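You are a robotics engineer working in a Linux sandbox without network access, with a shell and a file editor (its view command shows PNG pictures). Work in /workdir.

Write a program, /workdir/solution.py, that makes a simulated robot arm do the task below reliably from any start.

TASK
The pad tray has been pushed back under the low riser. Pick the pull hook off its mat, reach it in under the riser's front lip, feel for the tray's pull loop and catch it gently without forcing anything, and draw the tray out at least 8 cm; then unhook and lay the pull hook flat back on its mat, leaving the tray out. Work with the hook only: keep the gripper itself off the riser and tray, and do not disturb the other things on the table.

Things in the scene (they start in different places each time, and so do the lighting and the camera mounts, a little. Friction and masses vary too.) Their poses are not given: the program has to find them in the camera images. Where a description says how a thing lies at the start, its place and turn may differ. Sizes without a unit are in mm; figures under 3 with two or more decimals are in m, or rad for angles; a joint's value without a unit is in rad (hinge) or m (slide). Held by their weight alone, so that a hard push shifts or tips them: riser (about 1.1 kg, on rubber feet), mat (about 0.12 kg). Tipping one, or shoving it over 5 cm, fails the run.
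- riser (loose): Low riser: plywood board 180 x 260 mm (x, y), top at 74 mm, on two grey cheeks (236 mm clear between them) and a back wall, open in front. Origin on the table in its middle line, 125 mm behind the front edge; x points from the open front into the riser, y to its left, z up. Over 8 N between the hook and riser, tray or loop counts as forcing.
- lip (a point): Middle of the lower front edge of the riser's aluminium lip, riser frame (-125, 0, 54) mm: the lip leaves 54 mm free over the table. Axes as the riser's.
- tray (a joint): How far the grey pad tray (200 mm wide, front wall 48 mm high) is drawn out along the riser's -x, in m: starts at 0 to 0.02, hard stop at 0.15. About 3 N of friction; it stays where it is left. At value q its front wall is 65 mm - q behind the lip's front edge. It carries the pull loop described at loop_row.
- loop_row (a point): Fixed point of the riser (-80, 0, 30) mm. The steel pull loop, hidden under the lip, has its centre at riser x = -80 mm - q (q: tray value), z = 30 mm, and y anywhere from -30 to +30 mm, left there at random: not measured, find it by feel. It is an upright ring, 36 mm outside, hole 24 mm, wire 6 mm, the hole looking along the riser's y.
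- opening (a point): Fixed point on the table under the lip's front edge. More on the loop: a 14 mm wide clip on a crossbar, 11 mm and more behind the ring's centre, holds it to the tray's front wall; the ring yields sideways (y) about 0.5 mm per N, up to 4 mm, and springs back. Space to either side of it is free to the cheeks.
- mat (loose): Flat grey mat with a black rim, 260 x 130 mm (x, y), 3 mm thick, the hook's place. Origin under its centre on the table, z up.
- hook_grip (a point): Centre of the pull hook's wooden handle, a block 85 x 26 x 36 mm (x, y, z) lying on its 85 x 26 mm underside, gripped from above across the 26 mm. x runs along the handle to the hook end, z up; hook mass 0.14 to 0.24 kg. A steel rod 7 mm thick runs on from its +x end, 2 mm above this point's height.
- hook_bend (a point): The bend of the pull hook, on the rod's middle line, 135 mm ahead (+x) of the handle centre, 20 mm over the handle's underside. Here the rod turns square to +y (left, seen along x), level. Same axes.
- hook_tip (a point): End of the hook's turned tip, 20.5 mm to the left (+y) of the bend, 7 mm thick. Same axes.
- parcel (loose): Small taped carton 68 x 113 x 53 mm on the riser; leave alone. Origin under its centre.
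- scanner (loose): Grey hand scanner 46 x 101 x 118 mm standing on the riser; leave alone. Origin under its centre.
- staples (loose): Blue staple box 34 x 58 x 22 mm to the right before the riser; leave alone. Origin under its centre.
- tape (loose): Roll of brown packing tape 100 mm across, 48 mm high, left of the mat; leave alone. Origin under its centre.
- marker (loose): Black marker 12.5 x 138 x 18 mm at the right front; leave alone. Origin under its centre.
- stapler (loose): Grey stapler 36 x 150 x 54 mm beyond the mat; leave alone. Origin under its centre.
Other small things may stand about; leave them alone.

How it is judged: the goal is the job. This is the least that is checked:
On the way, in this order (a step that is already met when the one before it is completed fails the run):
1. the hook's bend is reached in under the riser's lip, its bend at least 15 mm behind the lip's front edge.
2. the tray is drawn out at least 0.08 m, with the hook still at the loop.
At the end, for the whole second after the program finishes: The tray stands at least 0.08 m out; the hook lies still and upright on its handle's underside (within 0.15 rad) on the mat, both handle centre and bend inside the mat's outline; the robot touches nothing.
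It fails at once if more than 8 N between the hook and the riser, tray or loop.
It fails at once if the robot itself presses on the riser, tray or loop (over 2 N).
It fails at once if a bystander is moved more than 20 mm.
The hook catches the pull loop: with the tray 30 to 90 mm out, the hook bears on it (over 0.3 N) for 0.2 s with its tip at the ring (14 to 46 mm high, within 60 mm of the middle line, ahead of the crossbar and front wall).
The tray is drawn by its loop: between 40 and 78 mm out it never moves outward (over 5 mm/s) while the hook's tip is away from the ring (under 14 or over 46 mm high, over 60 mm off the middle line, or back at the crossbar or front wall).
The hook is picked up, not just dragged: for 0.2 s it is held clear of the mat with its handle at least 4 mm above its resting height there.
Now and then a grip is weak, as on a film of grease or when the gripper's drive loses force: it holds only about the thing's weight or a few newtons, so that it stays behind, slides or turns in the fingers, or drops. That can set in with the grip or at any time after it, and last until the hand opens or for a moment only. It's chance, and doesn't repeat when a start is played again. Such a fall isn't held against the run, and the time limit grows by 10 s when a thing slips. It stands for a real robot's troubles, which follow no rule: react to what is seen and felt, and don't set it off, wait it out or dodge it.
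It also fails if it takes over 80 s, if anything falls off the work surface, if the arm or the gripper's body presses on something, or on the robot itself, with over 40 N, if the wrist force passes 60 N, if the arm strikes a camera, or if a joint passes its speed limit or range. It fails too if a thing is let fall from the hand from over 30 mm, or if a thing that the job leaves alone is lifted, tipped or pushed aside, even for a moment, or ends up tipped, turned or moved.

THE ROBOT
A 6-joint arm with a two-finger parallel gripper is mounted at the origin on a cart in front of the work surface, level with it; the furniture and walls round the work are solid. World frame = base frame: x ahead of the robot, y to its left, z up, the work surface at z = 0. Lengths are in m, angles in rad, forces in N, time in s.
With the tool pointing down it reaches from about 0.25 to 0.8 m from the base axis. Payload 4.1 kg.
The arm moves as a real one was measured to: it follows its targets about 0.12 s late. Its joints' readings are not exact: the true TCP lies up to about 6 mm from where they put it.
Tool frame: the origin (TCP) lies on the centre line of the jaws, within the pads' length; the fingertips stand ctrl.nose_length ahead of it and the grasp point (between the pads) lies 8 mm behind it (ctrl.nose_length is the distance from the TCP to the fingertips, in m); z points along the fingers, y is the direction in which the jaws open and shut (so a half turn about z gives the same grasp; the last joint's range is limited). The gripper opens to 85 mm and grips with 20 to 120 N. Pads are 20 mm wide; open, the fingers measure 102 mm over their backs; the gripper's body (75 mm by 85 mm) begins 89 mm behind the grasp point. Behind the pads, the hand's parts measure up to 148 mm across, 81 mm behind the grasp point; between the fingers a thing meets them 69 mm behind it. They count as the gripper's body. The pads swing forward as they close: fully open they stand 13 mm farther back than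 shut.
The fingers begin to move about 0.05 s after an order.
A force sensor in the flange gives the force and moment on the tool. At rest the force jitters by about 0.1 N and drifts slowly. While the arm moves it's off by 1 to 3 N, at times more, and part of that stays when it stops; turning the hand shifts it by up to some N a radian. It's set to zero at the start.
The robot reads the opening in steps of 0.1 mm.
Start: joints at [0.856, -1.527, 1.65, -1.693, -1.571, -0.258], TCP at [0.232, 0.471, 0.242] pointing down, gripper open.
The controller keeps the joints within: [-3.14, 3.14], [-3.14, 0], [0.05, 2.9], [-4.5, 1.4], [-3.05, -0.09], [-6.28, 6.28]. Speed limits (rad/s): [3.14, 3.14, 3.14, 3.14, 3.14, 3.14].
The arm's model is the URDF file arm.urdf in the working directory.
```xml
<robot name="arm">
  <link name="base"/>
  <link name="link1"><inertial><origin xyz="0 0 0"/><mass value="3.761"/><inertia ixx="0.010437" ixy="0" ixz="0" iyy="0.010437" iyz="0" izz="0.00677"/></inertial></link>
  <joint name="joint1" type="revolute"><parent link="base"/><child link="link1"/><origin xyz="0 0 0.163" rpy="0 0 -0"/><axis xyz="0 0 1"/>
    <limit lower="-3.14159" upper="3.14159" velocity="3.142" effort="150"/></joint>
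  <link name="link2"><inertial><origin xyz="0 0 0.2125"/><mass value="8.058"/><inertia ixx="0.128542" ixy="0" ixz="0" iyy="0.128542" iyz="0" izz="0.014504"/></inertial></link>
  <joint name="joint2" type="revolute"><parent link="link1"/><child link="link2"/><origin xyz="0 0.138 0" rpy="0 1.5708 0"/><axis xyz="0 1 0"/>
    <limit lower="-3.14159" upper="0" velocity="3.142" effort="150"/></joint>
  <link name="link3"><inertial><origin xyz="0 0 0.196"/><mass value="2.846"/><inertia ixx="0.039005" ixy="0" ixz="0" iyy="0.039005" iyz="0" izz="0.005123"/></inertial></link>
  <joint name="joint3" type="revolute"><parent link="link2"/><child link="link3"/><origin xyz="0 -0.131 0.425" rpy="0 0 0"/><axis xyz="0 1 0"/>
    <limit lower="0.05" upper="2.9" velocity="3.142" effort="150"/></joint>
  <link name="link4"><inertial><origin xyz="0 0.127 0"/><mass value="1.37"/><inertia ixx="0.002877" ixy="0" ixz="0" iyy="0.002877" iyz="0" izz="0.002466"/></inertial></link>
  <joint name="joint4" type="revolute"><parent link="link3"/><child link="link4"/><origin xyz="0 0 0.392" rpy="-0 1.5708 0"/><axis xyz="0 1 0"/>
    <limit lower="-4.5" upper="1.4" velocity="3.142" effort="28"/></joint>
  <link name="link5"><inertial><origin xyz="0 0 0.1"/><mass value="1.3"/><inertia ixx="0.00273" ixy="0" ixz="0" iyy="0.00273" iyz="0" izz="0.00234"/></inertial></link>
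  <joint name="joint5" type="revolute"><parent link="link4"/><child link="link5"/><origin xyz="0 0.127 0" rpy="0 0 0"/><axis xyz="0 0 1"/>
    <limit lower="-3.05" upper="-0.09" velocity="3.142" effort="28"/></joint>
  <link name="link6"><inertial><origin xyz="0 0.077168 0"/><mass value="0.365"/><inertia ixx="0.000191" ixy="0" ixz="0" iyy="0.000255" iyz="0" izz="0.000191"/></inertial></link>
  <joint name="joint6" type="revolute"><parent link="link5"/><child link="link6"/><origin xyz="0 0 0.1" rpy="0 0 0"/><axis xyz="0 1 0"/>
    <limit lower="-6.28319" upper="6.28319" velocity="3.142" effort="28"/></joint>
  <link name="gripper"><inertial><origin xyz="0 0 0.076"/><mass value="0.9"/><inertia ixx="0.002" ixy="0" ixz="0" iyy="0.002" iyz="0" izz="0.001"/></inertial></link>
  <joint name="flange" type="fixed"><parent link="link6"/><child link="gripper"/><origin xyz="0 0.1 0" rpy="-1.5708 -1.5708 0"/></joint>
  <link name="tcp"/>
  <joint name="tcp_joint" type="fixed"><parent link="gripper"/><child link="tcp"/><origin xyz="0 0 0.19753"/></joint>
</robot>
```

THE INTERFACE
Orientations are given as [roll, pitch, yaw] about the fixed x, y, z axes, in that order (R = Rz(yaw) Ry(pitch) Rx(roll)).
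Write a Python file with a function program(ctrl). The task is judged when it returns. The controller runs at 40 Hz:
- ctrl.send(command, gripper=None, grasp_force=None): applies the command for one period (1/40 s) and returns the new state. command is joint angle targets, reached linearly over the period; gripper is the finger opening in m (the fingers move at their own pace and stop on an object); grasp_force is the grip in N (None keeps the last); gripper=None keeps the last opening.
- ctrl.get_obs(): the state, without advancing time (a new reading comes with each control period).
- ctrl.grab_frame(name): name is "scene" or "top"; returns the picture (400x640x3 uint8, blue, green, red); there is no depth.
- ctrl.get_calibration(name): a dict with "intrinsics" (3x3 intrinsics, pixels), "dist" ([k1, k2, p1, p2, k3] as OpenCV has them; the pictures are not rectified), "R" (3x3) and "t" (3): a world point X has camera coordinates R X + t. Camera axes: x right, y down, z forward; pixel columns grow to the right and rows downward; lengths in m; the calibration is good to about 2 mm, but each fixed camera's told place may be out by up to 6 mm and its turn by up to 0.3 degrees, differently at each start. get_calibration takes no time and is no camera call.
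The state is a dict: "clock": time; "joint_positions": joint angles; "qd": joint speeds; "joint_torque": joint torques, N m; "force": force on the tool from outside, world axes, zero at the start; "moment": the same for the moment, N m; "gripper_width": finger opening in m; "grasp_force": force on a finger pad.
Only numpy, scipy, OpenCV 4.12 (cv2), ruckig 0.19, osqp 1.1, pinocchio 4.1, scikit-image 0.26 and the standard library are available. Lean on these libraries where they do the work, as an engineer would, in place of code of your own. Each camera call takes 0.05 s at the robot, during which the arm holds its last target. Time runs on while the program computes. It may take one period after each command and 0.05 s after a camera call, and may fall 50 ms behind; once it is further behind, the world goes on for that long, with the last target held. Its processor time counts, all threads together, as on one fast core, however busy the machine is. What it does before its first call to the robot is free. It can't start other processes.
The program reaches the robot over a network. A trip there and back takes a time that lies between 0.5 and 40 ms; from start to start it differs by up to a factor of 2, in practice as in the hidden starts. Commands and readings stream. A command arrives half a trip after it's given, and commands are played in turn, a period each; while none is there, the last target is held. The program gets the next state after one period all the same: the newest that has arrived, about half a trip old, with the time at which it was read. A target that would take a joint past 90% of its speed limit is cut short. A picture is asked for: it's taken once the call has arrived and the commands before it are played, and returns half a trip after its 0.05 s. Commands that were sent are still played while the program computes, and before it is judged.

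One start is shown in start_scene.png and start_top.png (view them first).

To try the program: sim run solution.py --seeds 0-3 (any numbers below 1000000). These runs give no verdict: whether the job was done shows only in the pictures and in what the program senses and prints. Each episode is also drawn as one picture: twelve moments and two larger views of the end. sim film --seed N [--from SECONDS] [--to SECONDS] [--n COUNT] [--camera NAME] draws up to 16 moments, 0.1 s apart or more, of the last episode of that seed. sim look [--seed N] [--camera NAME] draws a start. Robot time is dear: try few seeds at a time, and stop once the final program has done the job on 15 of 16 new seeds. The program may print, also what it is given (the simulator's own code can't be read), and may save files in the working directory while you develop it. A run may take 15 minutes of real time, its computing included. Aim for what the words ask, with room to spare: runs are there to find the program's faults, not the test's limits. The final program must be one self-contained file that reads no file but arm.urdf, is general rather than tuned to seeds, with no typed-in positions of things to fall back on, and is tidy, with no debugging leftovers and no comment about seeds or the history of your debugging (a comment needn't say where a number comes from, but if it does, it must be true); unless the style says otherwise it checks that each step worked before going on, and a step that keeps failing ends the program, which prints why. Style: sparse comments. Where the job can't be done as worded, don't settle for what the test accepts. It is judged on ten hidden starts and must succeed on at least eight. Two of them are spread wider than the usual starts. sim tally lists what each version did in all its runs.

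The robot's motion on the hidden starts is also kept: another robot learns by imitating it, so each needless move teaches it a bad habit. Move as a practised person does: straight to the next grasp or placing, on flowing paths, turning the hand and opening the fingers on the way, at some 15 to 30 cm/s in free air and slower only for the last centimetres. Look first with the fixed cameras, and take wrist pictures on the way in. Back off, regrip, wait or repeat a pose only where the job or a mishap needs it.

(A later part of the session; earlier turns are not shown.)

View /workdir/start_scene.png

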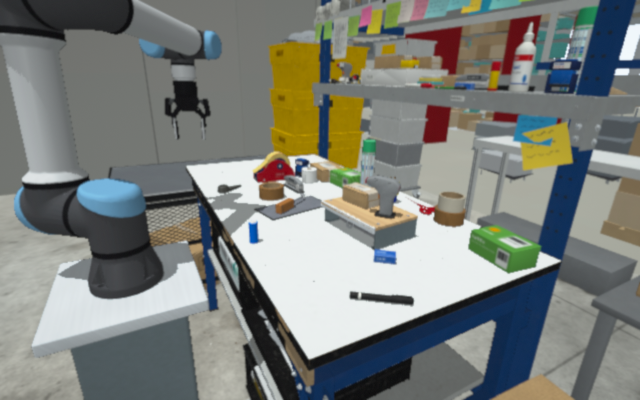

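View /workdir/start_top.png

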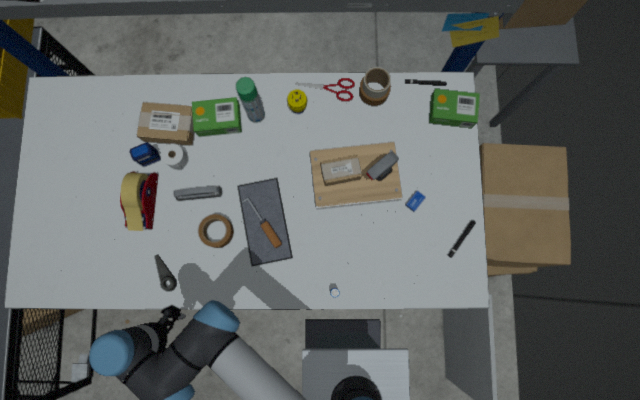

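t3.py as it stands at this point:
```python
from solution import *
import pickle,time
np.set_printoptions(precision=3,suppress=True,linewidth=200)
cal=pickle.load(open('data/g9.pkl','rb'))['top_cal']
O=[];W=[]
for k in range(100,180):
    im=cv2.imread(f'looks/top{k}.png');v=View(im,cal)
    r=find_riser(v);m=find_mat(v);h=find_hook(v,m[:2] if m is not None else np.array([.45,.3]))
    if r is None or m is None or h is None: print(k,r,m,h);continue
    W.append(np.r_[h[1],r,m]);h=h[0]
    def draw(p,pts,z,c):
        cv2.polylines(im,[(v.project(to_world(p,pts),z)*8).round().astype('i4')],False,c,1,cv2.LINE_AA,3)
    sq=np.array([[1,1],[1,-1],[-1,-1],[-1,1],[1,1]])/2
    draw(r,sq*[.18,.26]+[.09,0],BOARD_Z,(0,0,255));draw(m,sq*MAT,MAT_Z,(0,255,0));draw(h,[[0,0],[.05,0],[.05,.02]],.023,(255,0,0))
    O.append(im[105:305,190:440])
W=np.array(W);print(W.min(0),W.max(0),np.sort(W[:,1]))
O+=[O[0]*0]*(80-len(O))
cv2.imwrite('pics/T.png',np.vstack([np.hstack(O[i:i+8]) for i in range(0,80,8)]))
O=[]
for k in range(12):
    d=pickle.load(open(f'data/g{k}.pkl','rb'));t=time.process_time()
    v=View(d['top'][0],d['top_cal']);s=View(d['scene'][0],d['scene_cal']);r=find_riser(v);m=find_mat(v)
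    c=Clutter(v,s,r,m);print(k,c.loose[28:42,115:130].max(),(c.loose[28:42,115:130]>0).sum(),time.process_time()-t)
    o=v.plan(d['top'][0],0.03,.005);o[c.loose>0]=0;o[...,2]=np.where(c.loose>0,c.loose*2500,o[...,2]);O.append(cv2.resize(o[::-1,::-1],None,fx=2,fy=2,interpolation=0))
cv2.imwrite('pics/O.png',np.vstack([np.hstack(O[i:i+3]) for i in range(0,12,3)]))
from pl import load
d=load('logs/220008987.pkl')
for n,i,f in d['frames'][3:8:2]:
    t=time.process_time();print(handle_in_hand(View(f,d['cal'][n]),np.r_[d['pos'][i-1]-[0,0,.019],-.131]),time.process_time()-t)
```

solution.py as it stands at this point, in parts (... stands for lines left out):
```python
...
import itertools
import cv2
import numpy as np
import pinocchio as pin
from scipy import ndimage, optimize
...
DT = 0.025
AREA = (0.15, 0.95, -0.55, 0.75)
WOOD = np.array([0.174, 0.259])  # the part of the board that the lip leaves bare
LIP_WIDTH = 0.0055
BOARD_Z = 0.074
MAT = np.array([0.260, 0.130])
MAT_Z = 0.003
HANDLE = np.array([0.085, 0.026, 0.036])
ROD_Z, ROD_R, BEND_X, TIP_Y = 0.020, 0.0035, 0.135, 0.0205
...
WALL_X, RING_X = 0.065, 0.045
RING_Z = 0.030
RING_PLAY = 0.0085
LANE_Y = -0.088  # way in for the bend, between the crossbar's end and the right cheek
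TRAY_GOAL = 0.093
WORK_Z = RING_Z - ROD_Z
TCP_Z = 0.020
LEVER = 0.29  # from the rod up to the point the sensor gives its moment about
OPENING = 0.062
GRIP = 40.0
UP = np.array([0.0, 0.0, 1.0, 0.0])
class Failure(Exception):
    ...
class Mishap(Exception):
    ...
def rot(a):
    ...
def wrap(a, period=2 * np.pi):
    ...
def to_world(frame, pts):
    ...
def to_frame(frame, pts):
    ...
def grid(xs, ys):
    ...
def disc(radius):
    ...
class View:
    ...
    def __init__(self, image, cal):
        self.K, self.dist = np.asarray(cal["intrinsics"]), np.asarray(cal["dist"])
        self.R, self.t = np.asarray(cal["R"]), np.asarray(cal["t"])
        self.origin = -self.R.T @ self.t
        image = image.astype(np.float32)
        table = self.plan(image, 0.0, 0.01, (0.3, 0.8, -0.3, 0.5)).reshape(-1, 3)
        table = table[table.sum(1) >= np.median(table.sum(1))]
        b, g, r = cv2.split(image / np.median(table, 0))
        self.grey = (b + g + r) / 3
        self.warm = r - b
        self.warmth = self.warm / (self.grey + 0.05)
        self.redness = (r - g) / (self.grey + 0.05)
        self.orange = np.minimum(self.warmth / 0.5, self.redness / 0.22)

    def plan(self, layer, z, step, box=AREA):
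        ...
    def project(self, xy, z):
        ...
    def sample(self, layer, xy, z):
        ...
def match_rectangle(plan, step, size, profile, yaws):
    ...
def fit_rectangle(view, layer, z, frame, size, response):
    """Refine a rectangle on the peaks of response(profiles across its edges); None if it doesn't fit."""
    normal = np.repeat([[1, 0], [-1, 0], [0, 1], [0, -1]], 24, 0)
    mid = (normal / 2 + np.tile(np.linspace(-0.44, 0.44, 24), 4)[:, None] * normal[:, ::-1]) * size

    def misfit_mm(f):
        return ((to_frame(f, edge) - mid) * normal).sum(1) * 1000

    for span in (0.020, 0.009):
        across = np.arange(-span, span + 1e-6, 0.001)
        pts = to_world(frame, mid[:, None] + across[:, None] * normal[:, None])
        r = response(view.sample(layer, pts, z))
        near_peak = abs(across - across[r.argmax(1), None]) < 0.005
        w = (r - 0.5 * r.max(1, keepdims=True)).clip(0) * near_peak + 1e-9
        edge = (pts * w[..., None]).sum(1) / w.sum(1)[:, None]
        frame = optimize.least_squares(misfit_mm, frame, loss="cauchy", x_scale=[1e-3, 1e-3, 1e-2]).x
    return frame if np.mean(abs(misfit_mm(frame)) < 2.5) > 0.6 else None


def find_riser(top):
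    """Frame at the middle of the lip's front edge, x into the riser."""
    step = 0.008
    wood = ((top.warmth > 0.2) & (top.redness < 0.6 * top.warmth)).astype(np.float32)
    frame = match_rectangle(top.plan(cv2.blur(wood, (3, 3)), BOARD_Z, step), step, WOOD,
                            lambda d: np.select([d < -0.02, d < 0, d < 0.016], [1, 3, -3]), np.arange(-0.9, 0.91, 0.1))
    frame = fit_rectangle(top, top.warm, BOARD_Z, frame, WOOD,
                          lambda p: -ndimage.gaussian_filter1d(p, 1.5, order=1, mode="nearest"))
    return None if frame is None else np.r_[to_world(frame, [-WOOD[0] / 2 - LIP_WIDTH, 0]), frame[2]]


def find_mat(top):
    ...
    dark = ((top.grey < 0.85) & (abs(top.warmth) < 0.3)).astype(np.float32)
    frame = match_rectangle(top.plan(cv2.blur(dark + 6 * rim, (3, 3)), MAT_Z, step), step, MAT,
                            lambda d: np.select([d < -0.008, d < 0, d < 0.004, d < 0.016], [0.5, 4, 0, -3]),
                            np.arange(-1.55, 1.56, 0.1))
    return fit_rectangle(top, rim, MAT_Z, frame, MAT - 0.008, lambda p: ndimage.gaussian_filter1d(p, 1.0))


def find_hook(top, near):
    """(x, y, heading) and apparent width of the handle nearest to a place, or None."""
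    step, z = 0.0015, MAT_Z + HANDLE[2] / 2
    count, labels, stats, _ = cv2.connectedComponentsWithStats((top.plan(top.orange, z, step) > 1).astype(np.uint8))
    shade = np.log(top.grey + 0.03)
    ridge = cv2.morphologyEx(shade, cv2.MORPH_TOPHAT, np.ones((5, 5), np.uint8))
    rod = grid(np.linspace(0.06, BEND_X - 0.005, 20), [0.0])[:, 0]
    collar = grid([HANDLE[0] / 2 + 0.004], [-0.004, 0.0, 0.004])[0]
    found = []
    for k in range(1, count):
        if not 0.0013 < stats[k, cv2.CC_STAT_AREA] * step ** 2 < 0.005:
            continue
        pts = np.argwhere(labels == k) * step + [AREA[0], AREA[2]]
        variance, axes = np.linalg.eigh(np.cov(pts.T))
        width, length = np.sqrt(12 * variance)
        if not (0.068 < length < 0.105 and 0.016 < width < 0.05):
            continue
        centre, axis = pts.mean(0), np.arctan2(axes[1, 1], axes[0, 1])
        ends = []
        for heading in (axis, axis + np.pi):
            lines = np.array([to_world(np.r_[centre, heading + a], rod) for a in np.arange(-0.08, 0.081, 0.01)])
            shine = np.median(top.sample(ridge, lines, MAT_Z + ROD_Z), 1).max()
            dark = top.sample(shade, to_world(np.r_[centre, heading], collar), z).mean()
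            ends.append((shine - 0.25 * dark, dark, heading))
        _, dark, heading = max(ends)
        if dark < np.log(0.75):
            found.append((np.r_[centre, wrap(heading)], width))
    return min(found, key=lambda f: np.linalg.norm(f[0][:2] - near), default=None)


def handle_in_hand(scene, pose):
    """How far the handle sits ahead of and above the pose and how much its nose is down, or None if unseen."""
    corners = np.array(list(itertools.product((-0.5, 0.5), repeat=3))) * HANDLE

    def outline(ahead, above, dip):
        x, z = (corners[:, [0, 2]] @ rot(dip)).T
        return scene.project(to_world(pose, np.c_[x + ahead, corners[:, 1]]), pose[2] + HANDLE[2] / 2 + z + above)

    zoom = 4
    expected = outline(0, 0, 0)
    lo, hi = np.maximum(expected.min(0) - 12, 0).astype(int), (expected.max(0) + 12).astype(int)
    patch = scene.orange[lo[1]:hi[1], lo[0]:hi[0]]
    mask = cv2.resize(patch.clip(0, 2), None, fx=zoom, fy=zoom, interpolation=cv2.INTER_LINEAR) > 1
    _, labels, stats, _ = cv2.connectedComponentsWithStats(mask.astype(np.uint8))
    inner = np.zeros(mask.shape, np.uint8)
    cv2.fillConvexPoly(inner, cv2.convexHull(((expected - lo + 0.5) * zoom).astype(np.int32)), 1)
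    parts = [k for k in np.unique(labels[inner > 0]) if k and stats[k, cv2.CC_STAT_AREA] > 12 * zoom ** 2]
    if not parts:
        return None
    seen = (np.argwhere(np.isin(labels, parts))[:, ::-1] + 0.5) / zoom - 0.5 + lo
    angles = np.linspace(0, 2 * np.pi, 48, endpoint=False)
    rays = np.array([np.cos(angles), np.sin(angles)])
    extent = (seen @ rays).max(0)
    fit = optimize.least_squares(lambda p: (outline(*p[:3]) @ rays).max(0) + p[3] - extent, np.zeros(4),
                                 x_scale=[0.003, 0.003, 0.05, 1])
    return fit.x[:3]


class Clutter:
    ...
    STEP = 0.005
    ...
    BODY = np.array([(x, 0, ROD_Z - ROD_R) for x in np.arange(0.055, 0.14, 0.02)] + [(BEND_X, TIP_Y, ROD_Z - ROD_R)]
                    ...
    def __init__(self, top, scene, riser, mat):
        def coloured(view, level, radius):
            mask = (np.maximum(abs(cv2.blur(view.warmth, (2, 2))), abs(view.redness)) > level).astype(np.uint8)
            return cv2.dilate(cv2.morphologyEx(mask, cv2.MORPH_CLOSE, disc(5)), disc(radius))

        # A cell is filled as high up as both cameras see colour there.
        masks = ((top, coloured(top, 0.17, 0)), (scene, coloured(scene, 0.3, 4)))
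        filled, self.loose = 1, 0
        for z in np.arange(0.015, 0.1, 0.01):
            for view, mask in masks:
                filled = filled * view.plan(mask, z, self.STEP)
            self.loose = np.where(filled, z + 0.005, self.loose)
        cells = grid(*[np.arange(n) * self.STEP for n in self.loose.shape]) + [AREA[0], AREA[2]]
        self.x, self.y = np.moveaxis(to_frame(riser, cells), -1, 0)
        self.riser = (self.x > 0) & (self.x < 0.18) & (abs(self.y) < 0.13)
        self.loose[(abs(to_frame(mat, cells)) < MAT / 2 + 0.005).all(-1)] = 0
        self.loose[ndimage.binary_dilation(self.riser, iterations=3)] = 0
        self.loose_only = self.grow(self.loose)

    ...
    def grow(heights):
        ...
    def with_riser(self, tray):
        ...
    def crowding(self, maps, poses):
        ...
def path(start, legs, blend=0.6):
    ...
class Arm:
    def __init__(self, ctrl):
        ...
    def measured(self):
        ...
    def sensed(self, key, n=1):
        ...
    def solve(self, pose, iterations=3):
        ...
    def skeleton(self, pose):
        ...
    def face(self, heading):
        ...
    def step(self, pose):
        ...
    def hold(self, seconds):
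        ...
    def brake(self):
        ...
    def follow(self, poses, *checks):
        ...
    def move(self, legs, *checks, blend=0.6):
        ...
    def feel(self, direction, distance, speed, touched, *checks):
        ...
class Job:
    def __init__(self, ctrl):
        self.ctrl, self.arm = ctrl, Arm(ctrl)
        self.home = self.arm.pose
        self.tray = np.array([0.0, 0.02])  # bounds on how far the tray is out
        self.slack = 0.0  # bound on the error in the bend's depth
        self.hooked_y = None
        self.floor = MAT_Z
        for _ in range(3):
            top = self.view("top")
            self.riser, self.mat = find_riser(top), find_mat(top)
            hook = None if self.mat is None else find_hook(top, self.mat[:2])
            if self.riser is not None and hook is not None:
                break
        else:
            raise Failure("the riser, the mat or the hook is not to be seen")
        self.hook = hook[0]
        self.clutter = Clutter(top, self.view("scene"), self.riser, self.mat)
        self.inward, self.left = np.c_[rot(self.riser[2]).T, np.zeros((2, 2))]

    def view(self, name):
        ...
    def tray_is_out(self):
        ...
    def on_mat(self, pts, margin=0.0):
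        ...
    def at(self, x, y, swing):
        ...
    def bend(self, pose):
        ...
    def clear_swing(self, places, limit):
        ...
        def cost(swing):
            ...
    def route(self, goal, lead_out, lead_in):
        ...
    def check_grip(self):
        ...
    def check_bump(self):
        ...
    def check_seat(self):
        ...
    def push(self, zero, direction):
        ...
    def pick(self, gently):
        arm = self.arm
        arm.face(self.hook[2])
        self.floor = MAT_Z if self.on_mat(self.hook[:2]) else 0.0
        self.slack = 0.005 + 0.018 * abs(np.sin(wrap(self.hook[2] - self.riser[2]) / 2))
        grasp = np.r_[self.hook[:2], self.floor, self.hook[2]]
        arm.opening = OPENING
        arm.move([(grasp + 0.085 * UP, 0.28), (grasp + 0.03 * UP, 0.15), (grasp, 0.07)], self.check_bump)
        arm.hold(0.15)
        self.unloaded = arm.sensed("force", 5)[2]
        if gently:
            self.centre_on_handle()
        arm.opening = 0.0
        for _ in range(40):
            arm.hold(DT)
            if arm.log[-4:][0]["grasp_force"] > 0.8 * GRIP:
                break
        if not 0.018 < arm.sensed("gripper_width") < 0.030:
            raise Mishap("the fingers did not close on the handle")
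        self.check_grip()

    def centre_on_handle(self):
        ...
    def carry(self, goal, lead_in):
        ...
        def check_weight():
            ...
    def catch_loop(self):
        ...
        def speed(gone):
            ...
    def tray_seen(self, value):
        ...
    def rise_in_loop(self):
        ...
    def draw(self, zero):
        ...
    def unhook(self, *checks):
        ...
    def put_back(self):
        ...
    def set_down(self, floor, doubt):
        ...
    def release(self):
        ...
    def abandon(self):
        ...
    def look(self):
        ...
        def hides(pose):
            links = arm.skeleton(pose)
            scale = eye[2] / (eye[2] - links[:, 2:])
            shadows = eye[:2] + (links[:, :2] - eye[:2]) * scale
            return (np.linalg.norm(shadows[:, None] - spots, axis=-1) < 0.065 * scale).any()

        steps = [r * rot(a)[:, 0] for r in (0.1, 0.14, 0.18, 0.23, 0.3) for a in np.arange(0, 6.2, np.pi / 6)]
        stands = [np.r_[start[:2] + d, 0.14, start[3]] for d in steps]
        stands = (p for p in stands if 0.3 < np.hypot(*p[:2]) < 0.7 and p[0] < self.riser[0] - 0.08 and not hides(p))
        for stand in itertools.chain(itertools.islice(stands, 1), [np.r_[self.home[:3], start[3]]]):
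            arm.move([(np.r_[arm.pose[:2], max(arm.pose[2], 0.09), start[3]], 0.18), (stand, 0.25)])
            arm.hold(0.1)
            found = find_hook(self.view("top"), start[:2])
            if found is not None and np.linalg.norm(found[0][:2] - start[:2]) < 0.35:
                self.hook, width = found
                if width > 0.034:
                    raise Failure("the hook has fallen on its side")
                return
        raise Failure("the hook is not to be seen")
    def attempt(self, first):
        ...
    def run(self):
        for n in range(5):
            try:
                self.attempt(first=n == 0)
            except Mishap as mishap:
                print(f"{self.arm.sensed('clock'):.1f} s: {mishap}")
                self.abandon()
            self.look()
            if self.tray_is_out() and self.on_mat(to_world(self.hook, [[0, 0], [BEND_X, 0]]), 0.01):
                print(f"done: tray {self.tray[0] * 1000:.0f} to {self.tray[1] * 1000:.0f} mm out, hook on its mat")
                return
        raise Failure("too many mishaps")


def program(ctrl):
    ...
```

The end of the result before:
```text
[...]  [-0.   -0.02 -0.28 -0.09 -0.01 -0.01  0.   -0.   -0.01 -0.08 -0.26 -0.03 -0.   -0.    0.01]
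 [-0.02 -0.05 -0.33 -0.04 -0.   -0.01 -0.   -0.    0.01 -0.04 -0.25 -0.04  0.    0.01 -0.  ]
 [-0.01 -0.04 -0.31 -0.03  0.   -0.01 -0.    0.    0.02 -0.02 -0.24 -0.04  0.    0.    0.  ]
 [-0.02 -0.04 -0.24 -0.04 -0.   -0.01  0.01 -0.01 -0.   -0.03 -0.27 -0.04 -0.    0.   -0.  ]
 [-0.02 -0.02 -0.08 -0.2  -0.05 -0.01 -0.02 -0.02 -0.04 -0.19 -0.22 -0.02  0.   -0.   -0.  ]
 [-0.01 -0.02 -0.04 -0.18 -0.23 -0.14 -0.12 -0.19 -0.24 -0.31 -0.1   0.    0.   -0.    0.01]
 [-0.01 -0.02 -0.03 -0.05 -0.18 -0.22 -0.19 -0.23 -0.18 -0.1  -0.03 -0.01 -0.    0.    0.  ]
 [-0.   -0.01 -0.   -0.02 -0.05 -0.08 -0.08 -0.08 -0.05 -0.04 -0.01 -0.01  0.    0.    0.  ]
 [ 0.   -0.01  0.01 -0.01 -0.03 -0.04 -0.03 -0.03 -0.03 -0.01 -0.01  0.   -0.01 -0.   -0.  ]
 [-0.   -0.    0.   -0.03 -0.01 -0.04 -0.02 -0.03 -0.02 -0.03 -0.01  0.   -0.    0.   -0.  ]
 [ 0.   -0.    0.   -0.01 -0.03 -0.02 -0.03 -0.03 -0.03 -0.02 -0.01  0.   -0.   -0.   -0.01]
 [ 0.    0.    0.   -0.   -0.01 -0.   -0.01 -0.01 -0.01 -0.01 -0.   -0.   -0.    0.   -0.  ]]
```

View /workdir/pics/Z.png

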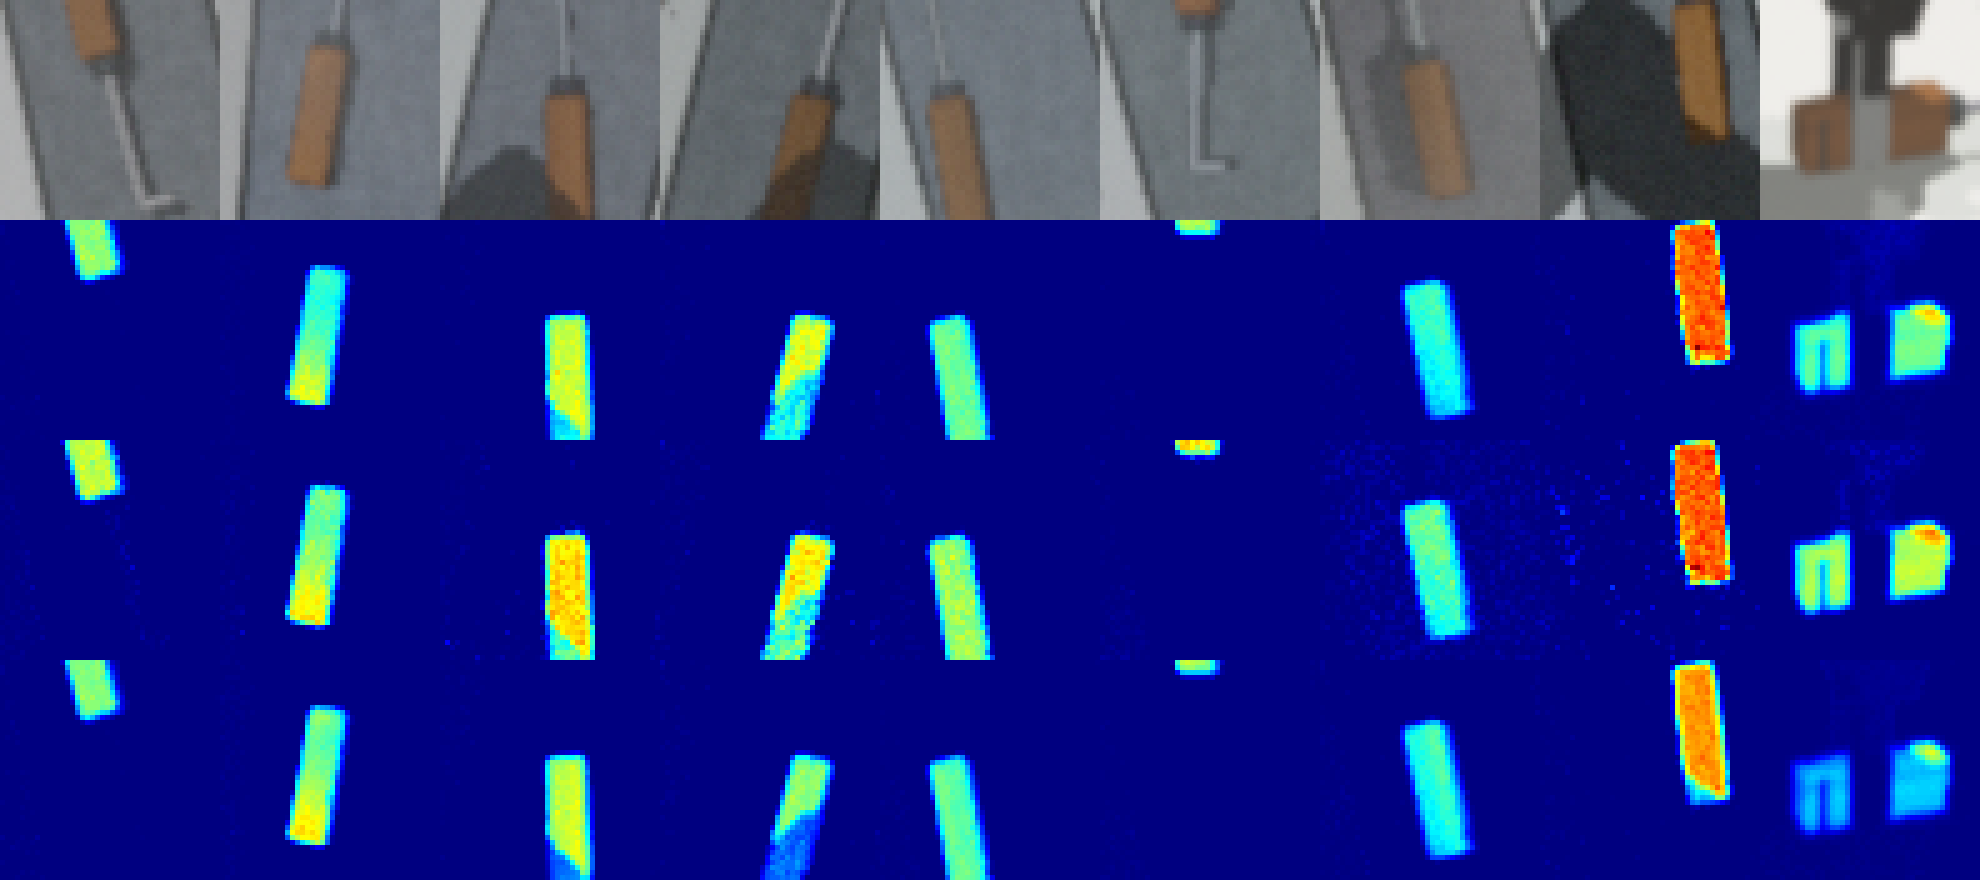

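```bash
cd /workdir; python3 - <<'E'
s=open('solution.py').read()
def rep(a,b):
    global s
    assert s.count(a)==1,a
    s=s.replace(a,b)
rep("""        self.redness = (r - g) / (self.grey + 0.05)
        self.orange = np.minimum(self.warmth / 0.5, self.redness / 0.22)
""","""        self.red = r - g
        self.orange = np.minimum(self.warm, 2 * self.red)
""")
rep("        self.origin = -self.R.T @ self.t\n","")
rep("(top.redness < 0.6 * top.warmth)","(top.red < 0.7 * top.warm)")
a=s.index("def find_hook");b=s.index("def handle_in_hand")
s=s[:a]+'''def handle_blobs(top, z):
    """Centre and axis of each orange patch of the handle's size."""
    step = 0.0015
    orange = top.plan(top.orange / (top.grey + 0.05), z, step)
    for level in (0.17, 0.3, 0.45):
        count, labels, stats, _ = cv2.connectedComponentsWithStats((orange > level).astype(np.uint8))
        for k in range(1, count):
            if 0.0015 < stats[k, cv2.CC_STAT_AREA] * step ** 2 < 0.005:
                pts = np.argwhere(labels == k) * step + [AREA[0], AREA[2]]
                variance, axes = np.linalg.eigh(np.cov(pts.T))
                width, length = np.sqrt(12 * variance)
                if 0.075 < length < 0.105 and 0.018 < width < 0.05:
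                    yield pts.mean(0), np.arctan2(axes[1, 1], axes[0, 1])


def find_hook(top, near, radius):
    """(x, y, heading) of the hook near a place, or None. The bright rod and the dark collar mark its front."""
    z = MAT_Z + HANDLE[2] / 2
    shade = np.log(top.grey + 0.03)
    ridge = cv2.morphologyEx(shade, cv2.MORPH_TOPHAT, np.ones((5, 5), np.uint8))
    rod = grid(np.linspace(0.06, BEND_X - 0.005, 20), [0.0])[:, 0]
    collar = grid([HANDLE[0] / 2 + 0.004], [-0.004, 0.0, 0.004])[0]
    for centre, axis in handle_blobs(top, z):
        ends = []
        for heading in (axis, axis + np.pi):
            lines = np.array([to_world(np.r_[centre, heading + a], rod) for a in np.arange(-0.08, 0.081, 0.01)])
            shine = np.median(top.sample(ridge, lines, MAT_Z + ROD_Z), 1).max()
            dark = top.sample(shade, to_world(np.r_[centre, heading], collar), z).mean()
            ends.append((shine - 0.25 * dark, dark, heading))
        _, dark, heading = max(ends)
        if dark < np.log(0.8) and np.linalg.norm(centre - near) < radius:
            return np.r_[centre, wrap(heading)]
    return None


'''+s[b:]
rep("""    patch = scene.orange[lo[1]:hi[1], lo[0]:hi[0]]
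    mask = cv2.resize(patch.clip(0, 2), None, fx=zoom, fy=zoom, interpolation=cv2.INTER_LINEAR) > 1
    _, labels, stats, _ = cv2.connectedComponentsWithStats(mask.astype(np.uint8))
    inner = np.zeros(mask.shape, np.uint8)
    cv2.fillConvexPoly(inner, cv2.convexHull(((expected - lo + 0.5) * zoom).astype(np.int32)), 1)
""","""    patch = cv2.resize(scene.orange[lo[1]:hi[1], lo[0]:hi[0]], None, fx=zoom, fy=zoom)
    inner = np.zeros(patch.shape, np.uint8)
    cv2.fillConvexPoly(inner, cv2.convexHull(((expected - lo + 0.5) * zoom).astype(np.int32)), 1)
    level = max(0.5 * np.percentile(patch[inner > 0], 70), 0.04)
    _, labels, stats, _ = cv2.connectedComponentsWithStats((patch > level).astype(np.uint8))
""")
rep("(np.maximum(abs(cv2.blur(view.warmth, (2, 2))), abs(view.redness)) > level)","(np.maximum(abs(view.warm), abs(view.red)) > level)")
rep("cv2.dilate(cv2.morphologyEx(mask, cv2.MORPH_CLOSE, disc(5)), disc(radius))","cv2.dilate(cv2.morphologyEx(mask, cv2.MORPH_CLOSE, np.ones((11, 11), np.uint8)), disc(radius))")
rep("coloured(top, 0.17, 0)), (scene, coloured(scene, 0.3, 4)","coloured(top, 0.11, 0)), (scene, coloured(scene, 0.14, 4)")
rep("find_hook(top, self.mat[:2])","find_hook(top, self.mat[:2], 0.2)")
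rep("self.hook = hook[0]","self.hook = hook")
rep("""            found = find_hook(self.view("top"), start[:2])
            if found is not None and np.linalg.norm(found[0][:2] - start[:2]) < 0.35:
                self.hook, width = found
                if width > 0.034:
                    raise Failure("the hook has fallen on its side")
                return
""","""            self.hook = find_hook(self.view("top"), start[:2], 0.25)
            if self.hook is not None:
                return
""")
rep("""        if not 0.018 < arm.sensed("gripper_width") < 0.030:
""","""        if abs(arm.sensed("gripper_width") - HANDLE[2]) < 0.004 and arm.sensed("grasp_force") > 0.8 * GRIP:
            self.release()
            arm.move([(arm.pose + 0.08 * UP, 0.15)])
            raise Failure("the hook lies on its side")
        if not 0.018 < arm.sensed("gripper_width") < 0.030:
""")
rep("""            self.look()
            if self.tray_is_out() and self.on_mat(""","""                self.look()
                continue
            self.look()
            if self.on_mat(""")
rep("abs(misfit_mm(frame)) < 2.5) > 0.6","abs(misfit_mm(frame)) < 4) > 0.65")
open('solution.py','w').write(s)
t=open('t3.py').read().replace("np.array([.45,.3]))","np.array([.45,.3]),.2)").replace("W.append(np.r_[h[1],r,m]);h=h[0]","W.append(np.r_[0,r,m,h])").replace(",np.sort(W[:,1])","")
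open('t3.py','w').write(t)
E
python3 t3.py
```

View /workdir/pics/T.png

```text
150 None [ 0.51   0.381 -0.26 ] [ 0.465  0.39  -0.506]
169 None [0.485 0.418 0.091] [ 0.562  0.414 -2.802]
[ 0.     0.521 -0.16  -0.183  0.408  0.196 -0.329  0.363  0.199 -3.127] [0.    0.675 0.138 0.13  0.584 0.463 0.283 0.591 0.478 3.122]
0 0.10000000000000002 26 0.060199406999999816
1 0.09000000000000001 28 0.057710775000000325
2 0.08000000000000002 27 0.057354164000000374
3 0.08000000000000002 25 0.05708642400000041
4 0.08000000000000002 26 0.05975891599999983
5 0.08000000000000002 26 0.05962068600000059
6 0.09000000000000001 26 0.05756921500000001
7 0.08000000000000002 28 0.056562562999999955
8 0.08000000000000002 28 0.05701162400000026
9 0.08000000000000002 27 0.059339746000000027
10 0.10000000000000002 26 0.05715772400000052
11 0.08000000000000002 25 0.05910315499999985
[-0.001  0.003 -0.028] 0.009327547999999908
[-0.001  0.002 -0.03 ] 0.007555356000000124
[-0.001  0.003 -0.036] 0.007689586000000581
```

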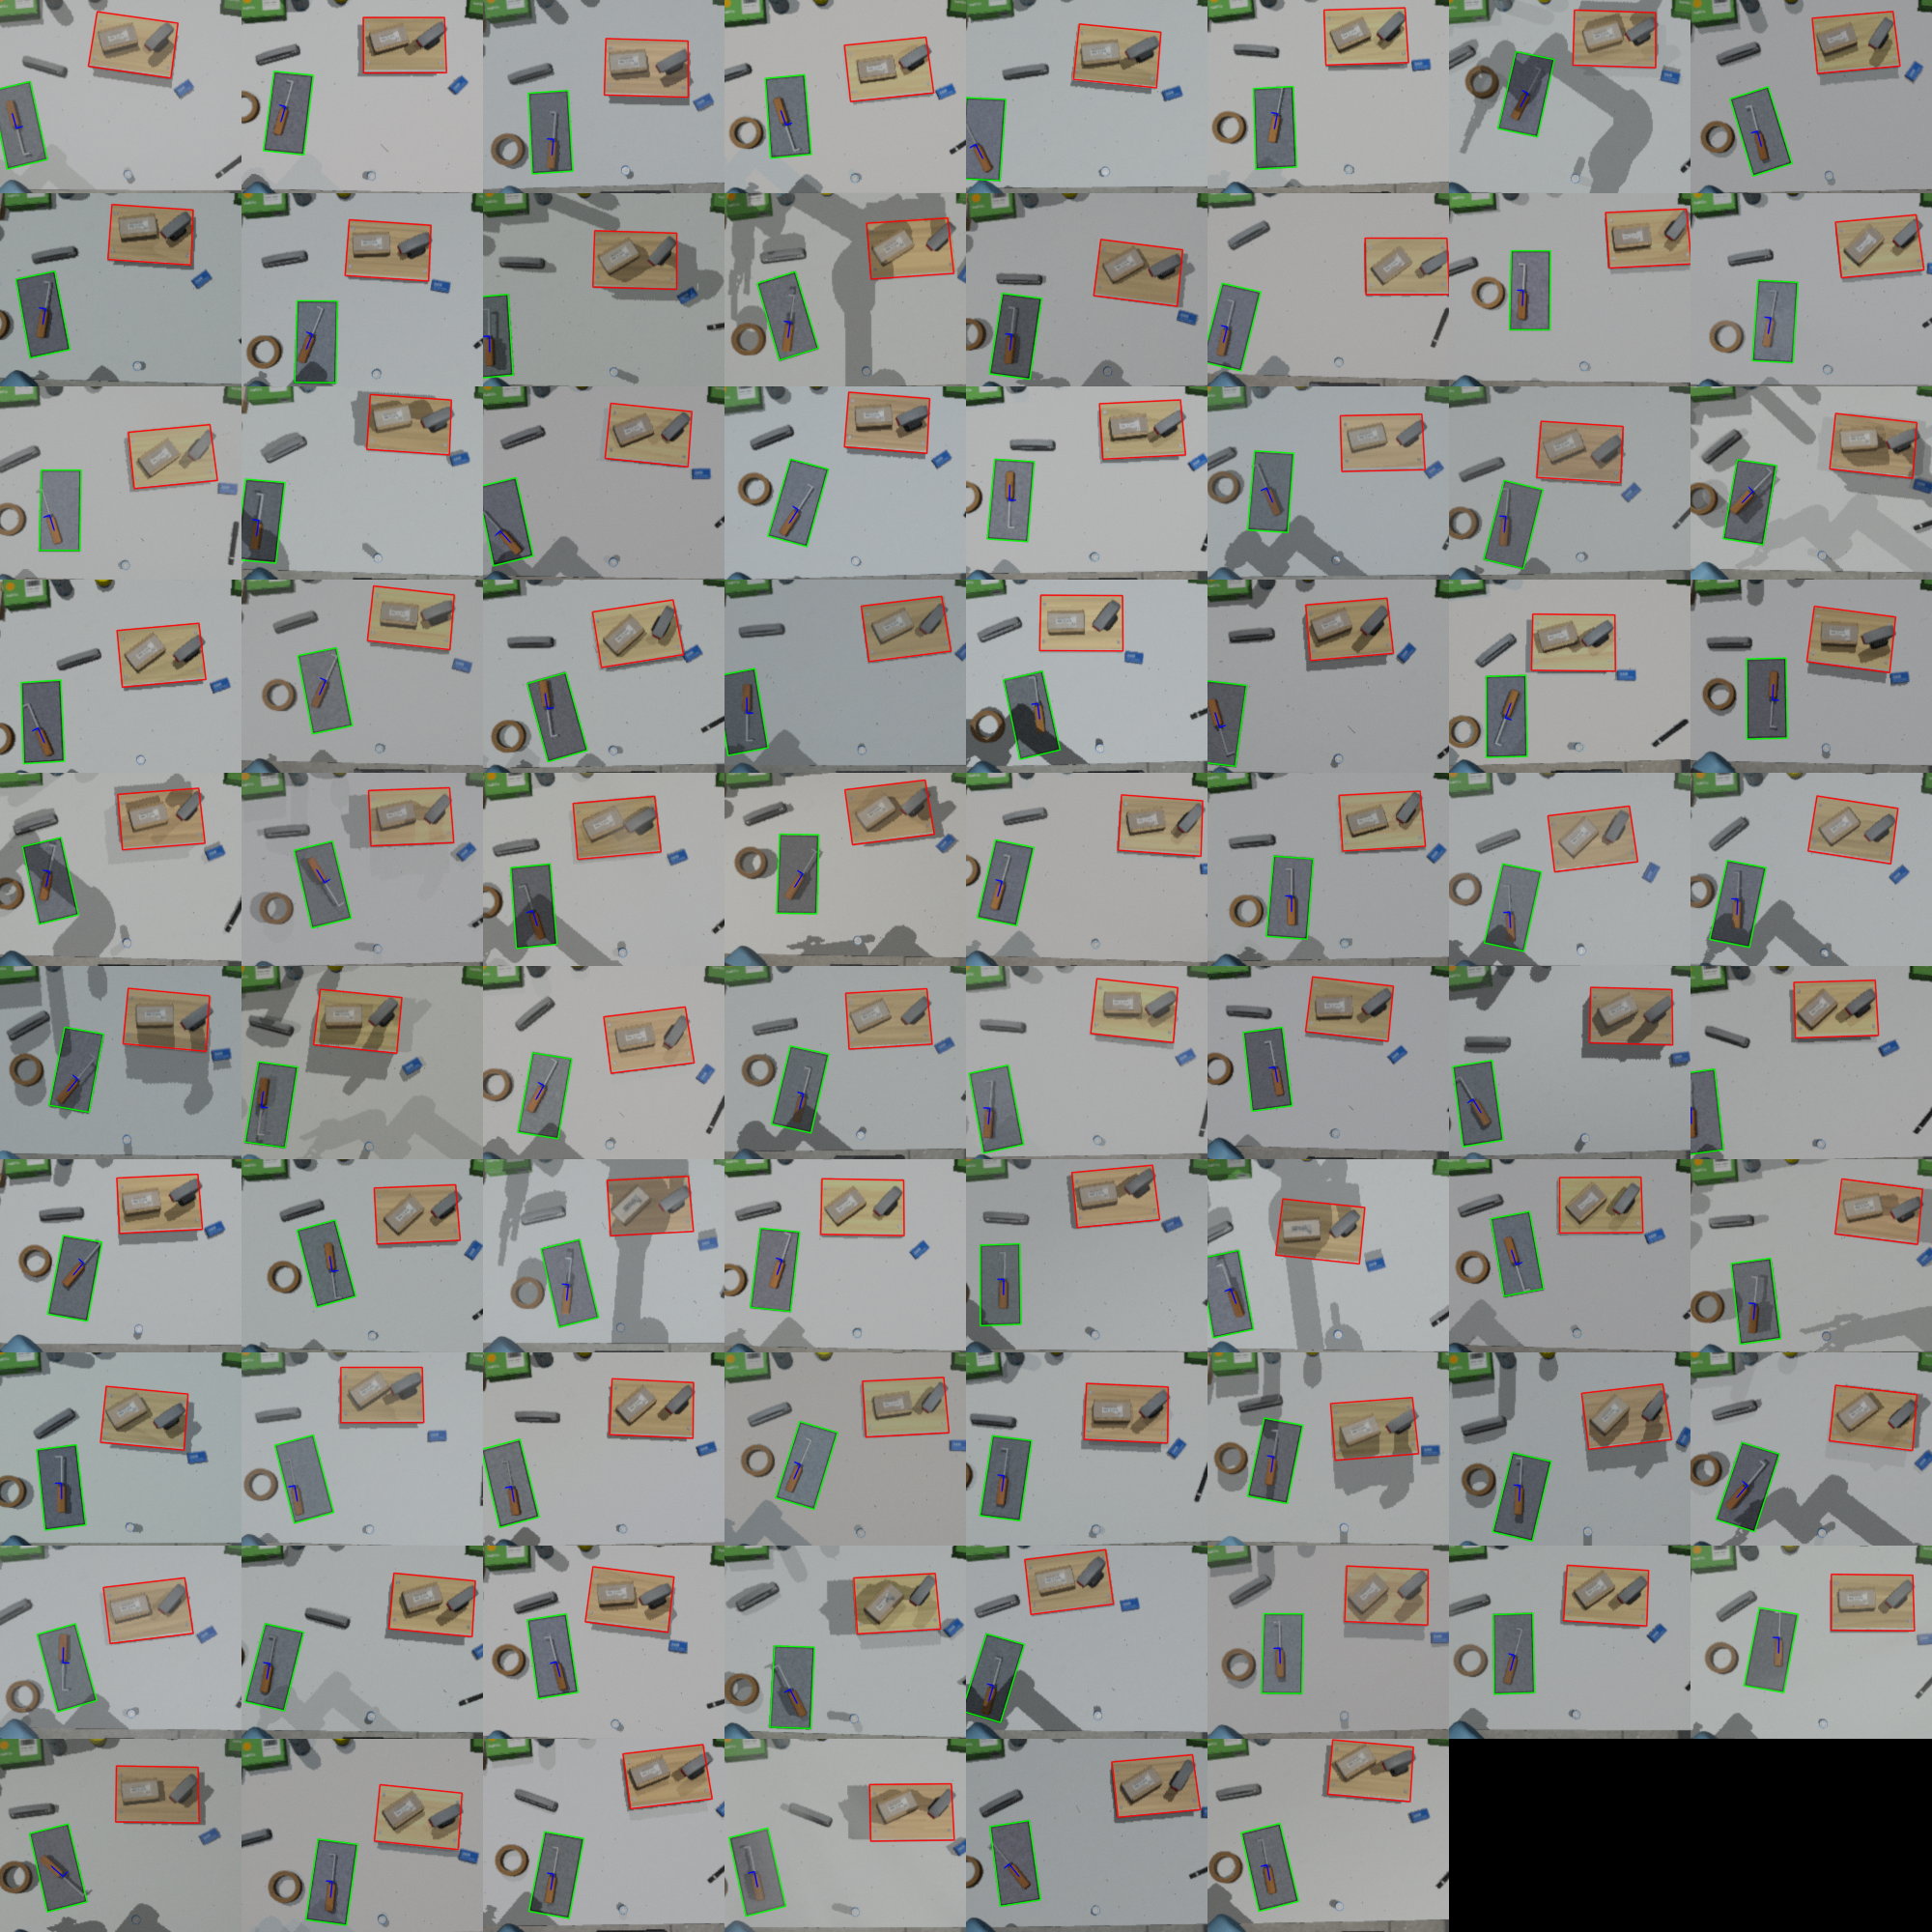

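```bash
cd /workdir; cat >> log.py <<'E'

np.set_printoptions(precision=4,suppress=True,linewidth=200)
def _trace(cls,name,show):
    f=getattr(cls,name)
    def g(s,*a,**k):
        r=f(s,*a,**k); arm=getattr(s,'arm',s); print('  %.2f %s'%(arm.sensed('clock'),name),show(s,a,r)); return r
    setattr(cls,name,g)
_h=handle_in_hand
def handle_in_hand(*a):
    r=_h(*a); print('  seat',r); return r
_trace(Job,'__init__',lambda s,a,r:(s.riser,s.mat,s.hook))
_trace(Job,'tray_seen',lambda s,a,r:(round(a[0],4),s.tray))
_trace(Job,'clear_swing',lambda s,a,r:(round(r,2),s.clutter.crowding(s.clutter.loose_only,[s.at(x,y,r) for x,y in a[0]])))
_trace(Job,'route',lambda s,a,r:(r[:,2].max().round(3),len(r)*DT,(r[-1]-r[0])[3].round(2),s.clutter.crowding(s.clutter.with_riser(s.tray[1]),r[::2])))
_trace(Job,'catch_loop',lambda s,a,r:s.bend(s.arm.pose))
_trace(Job,'draw',lambda s,a,r:s.tray)
_trace(Job,'pick',lambda s,a,r:(s.arm.sensed('gripper_width'),s.arm.pose))
_trace(Job,'set_down',lambda s,a,r:(r,s.arm.pose))
_trace(Job,'look',lambda s,a,r:(s.hook,to_frame(s.mat,s.hook[:2])))
E
cat solution.py log.py > dev.py; for s in 150 169 154; do sim run dev.py --seeds $s-$s; done
```

```text
seed 150: ran (34.02 s, 0.12 s of it while the program computed)
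  peaks (forces smoothed over 0.04 s; joint_speed as a share of its limit): {'wrist_N': 12.52, 'joint_speed': 0.55}
  printed:
      0.00 __init__ (array([ 0.5869, -0.4245, -0.048 ]), array([ 0.5033,  0.392 , -0.2383]), array([ 0.4582,  0.3997, -0.4819]))
      3.35 pick (np.float64(0.02407), array([ 0.4582,  0.3997,  0.003 , -0.4819]))
      3.35 clear_swing (np.float64(0.2), np.int64(284))
      3.35 route (np.float64(0.12), 6.8500000000000005, np.float64(0.63), np.int64(639))
    3.4 s: bumped into something
      3.92 set_down (True, array([ 0.4582,  0.3997,  0.0038, -0.4819]))
      5.95 look (array([ 0.455 ,  0.3937, -0.4932]), array([-0.0474, -0.0097]))
      9.87 pick (np.float64(0.02407), array([ 0.4583,  0.3998,  0.003 , -0.4932]))
      9.87 clear_swing (np.float64(0.2), np.int64(284))
      9.87 route (np.float64(0.12), 6.8500000000000005, np.float64(0.65), np.int64(639))
    9.9 s: bumped into something
      10.44 set_down (True, array([ 0.4583,  0.3998,  0.0034, -0.4932]))
      12.49 look (array([ 0.455 ,  0.3937, -0.5053]), array([-0.0473, -0.0097]))
      16.41 pick (np.float64(0.02407), array([ 0.4584,  0.3997,  0.003 , -0.5053]))
      16.41 clear_swing (np.float64(0.2), np.int64(284))
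      16.41 route (np.float64(0.12), 6.8500000000000005, np.float64(0.66), np.int64(639))
    16.5 s: bumped into something
      17.38 set_down (False, array([ 0.4584,  0.3997, -0.0012, -0.5053]))
      19.46 look (array([ 0.4551,  0.3936, -0.517 ]), array([-0.0473, -0.0098]))
      23.38 pick (np.float64(0.02407), array([ 0.4585,  0.3996,  0.003 , -0.517 ]))
      23.38 clear_swing (np.float64(0.2), np.int64(284))
      23.38 route (np.float64(0.12), 6.8500000000000005, np.float64(0.67), np.int64(639))
    23.4 s: bumped into something
      23.95 set_down (True, array([ 0.4585,  0.3996,  0.0035, -0.517 ]))
      26.00 look (array([ 0.4551,  0.3935, -0.5208]), array([-0.0473, -0.0099]))
      29.92 pick (np.float64(0.02407), array([ 0.4585,  0.3995,  0.003 , -0.5208]))
      29.92 clear_swing (np.float64(0.2), np.int64(284))
      29.92 route (np.float64(0.12), 6.8500000000000005, np.float64(0.67), np.int64(639))
    30.0 s: bumped into something
      30.49 set_down (True, array([ 0.4585,  0.3995,  0.0035, -0.5208]))
      32.54 look (array([ 0.4549,  0.3935, -0.5213]), array([-0.0475, -0.01  ]))
    giving up: too many mishaps
    LOG logs/221119160.pkl
seed 150 drawn, picture: /workdir/pics/film_14_150.png
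1 run
seed 169: ran (39.88 s, 0.12 s of it while the program computed)
  peaks (forces smoothed over 0.04 s; joint_speed as a share of its limit): {'wrist_N': 13.21, 'joint_speed': 0.4}
  printed:
      0.00 __init__ (array([ 0.5855, -0.4214, -0.0411]), array([0.461 , 0.4259, 0.1304]), array([ 0.5359,  0.4238, -2.7681]))
      3.46 pick (np.float64(0.02407), array([ 0.5359,  0.4238,  0.003 , -2.7681]))
      3.46 clear_swing (np.float64(0.25), np.int64(11))
      3.46 route (np.float64(0.07), 6.175000000000001, np.float64(2.98), np.int64(158))
    3.5 s: bumped into something
      4.06 set_down (True, array([ 0.5359,  0.4238,  0.0038, -2.7681]))
      6.26 look (array([ 0.5337,  0.4294, -2.7468]), array([ 0.0725, -0.006 ]))
      10.37 pick (np.float64(0.02407), array([ 0.5361,  0.4236,  0.003 , -2.7468]))
      10.37 clear_swing (np.float64(0.25), np.int64(11))
      10.37 route (np.float64(0.07), 6.2, np.float64(2.96), np.int64(157))
      seat [-0.0017  0.001   0.0549]
    29.3 s: the tray's front wall was not felt
      31.46 set_down (False, array([ 0.5423, -0.535 , -0.004 ,  0.2089]))
    giving up: the hook is not to be seen
    LOG logs/221186460.pkl
seed 169 drawn, picture: /workdir/pics/film_15_169.png
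1 run
seed 154: ran (33.39 s, 0.05 s of it while the program computed)
  peaks (forces smoothed over 0.04 s; joint_speed as a share of its limit): {'wrist_N': 13.2, 'joint_speed': 0.16}
  printed:
      0.00 __init__ (array([ 0.5419,  0.1315, -0.0862]), array([0.4361, 0.4237, 0.2261]), array([0.4034, 0.3865, 0.3875]))
      2.97 pick (np.float64(0.02407), array([0.4034, 0.3865, 0.003 , 0.3875]))
      2.97 clear_swing (np.float64(0.25), np.int64(0))
      2.97 route (np.float64(0.12), 4.4, np.float64(-0.22), np.int64(20))
    3.0 s: bumped into something
      3.54 set_down (True, array([0.4034, 0.3865, 0.0037, 0.3875]))
      5.57 look (array([0.4017, 0.3914, 0.3713]), array([-0.0408, -0.0238]))
      9.58 pick (np.float64(0.02407), array([0.4036, 0.3864, 0.003 , 0.3713]))
      9.58 clear_swing (np.float64(0.25), np.int64(0))
      9.58 route (np.float64(0.12), 4.4, np.float64(-0.21), np.int64(20))
    9.6 s: bumped into something
      10.13 set_down (True, array([0.4036, 0.3864, 0.0035, 0.3713]))
      12.16 look (array([0.4018, 0.3913, 0.3729]), array([-0.0407, -0.0239]))
      16.17 pick (np.float64(0.02407), array([0.4037, 0.3864, 0.003 , 0.3729]))
      16.17 clear_swing (np.float64(0.25), np.int64(0))
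      16.17 route (np.float64(0.12), 4.4, np.float64(-0.21), np.int64(20))
    16.2 s: bumped into something
      16.72 set_down (True, array([0.4037, 0.3864, 0.0035, 0.3729]))
      18.74 look (array([0.4019, 0.3912, 0.3792]), array([-0.0407, -0.024 ]))
      22.75 pick (np.float64(0.02407), array([0.4039, 0.3862, 0.003 , 0.3792]))
      22.75 clear_swing (np.float64(0.25), np.int64(0))
      22.75 route (np.float64(0.12), 4.4, np.float64(-0.22), np.int64(20))
    22.8 s: bumped into something
      23.30 set_down (True, array([0.4039, 0.3862, 0.0036, 0.3792]))
      25.32 look (array([0.4018, 0.3911, 0.3816]), array([-0.0408, -0.0241]))
      29.33 pick (np.float64(0.02407), array([0.4038, 0.3861, 0.003 , 0.3816]))
      29.33 clear_swing (np.float64(0.25), np.int64(0))
      29.33 route (np.float64(0.12), 4.4, np.float64(-0.22), np.int64(20))
    29.4 s: bumped into something
      29.88 set_down (True, array([0.4038, 0.3861, 0.0036, 0.3816]))
      31.91 look (array([0.4021, 0.3912, 0.3752]), array([-0.0405, -0.0241]))
    giving up: too many mishaps
    LOG logs/221251454.pkl
seed 154 drawn, picture: /workdir/pics/film_16_154.png
1 run
```

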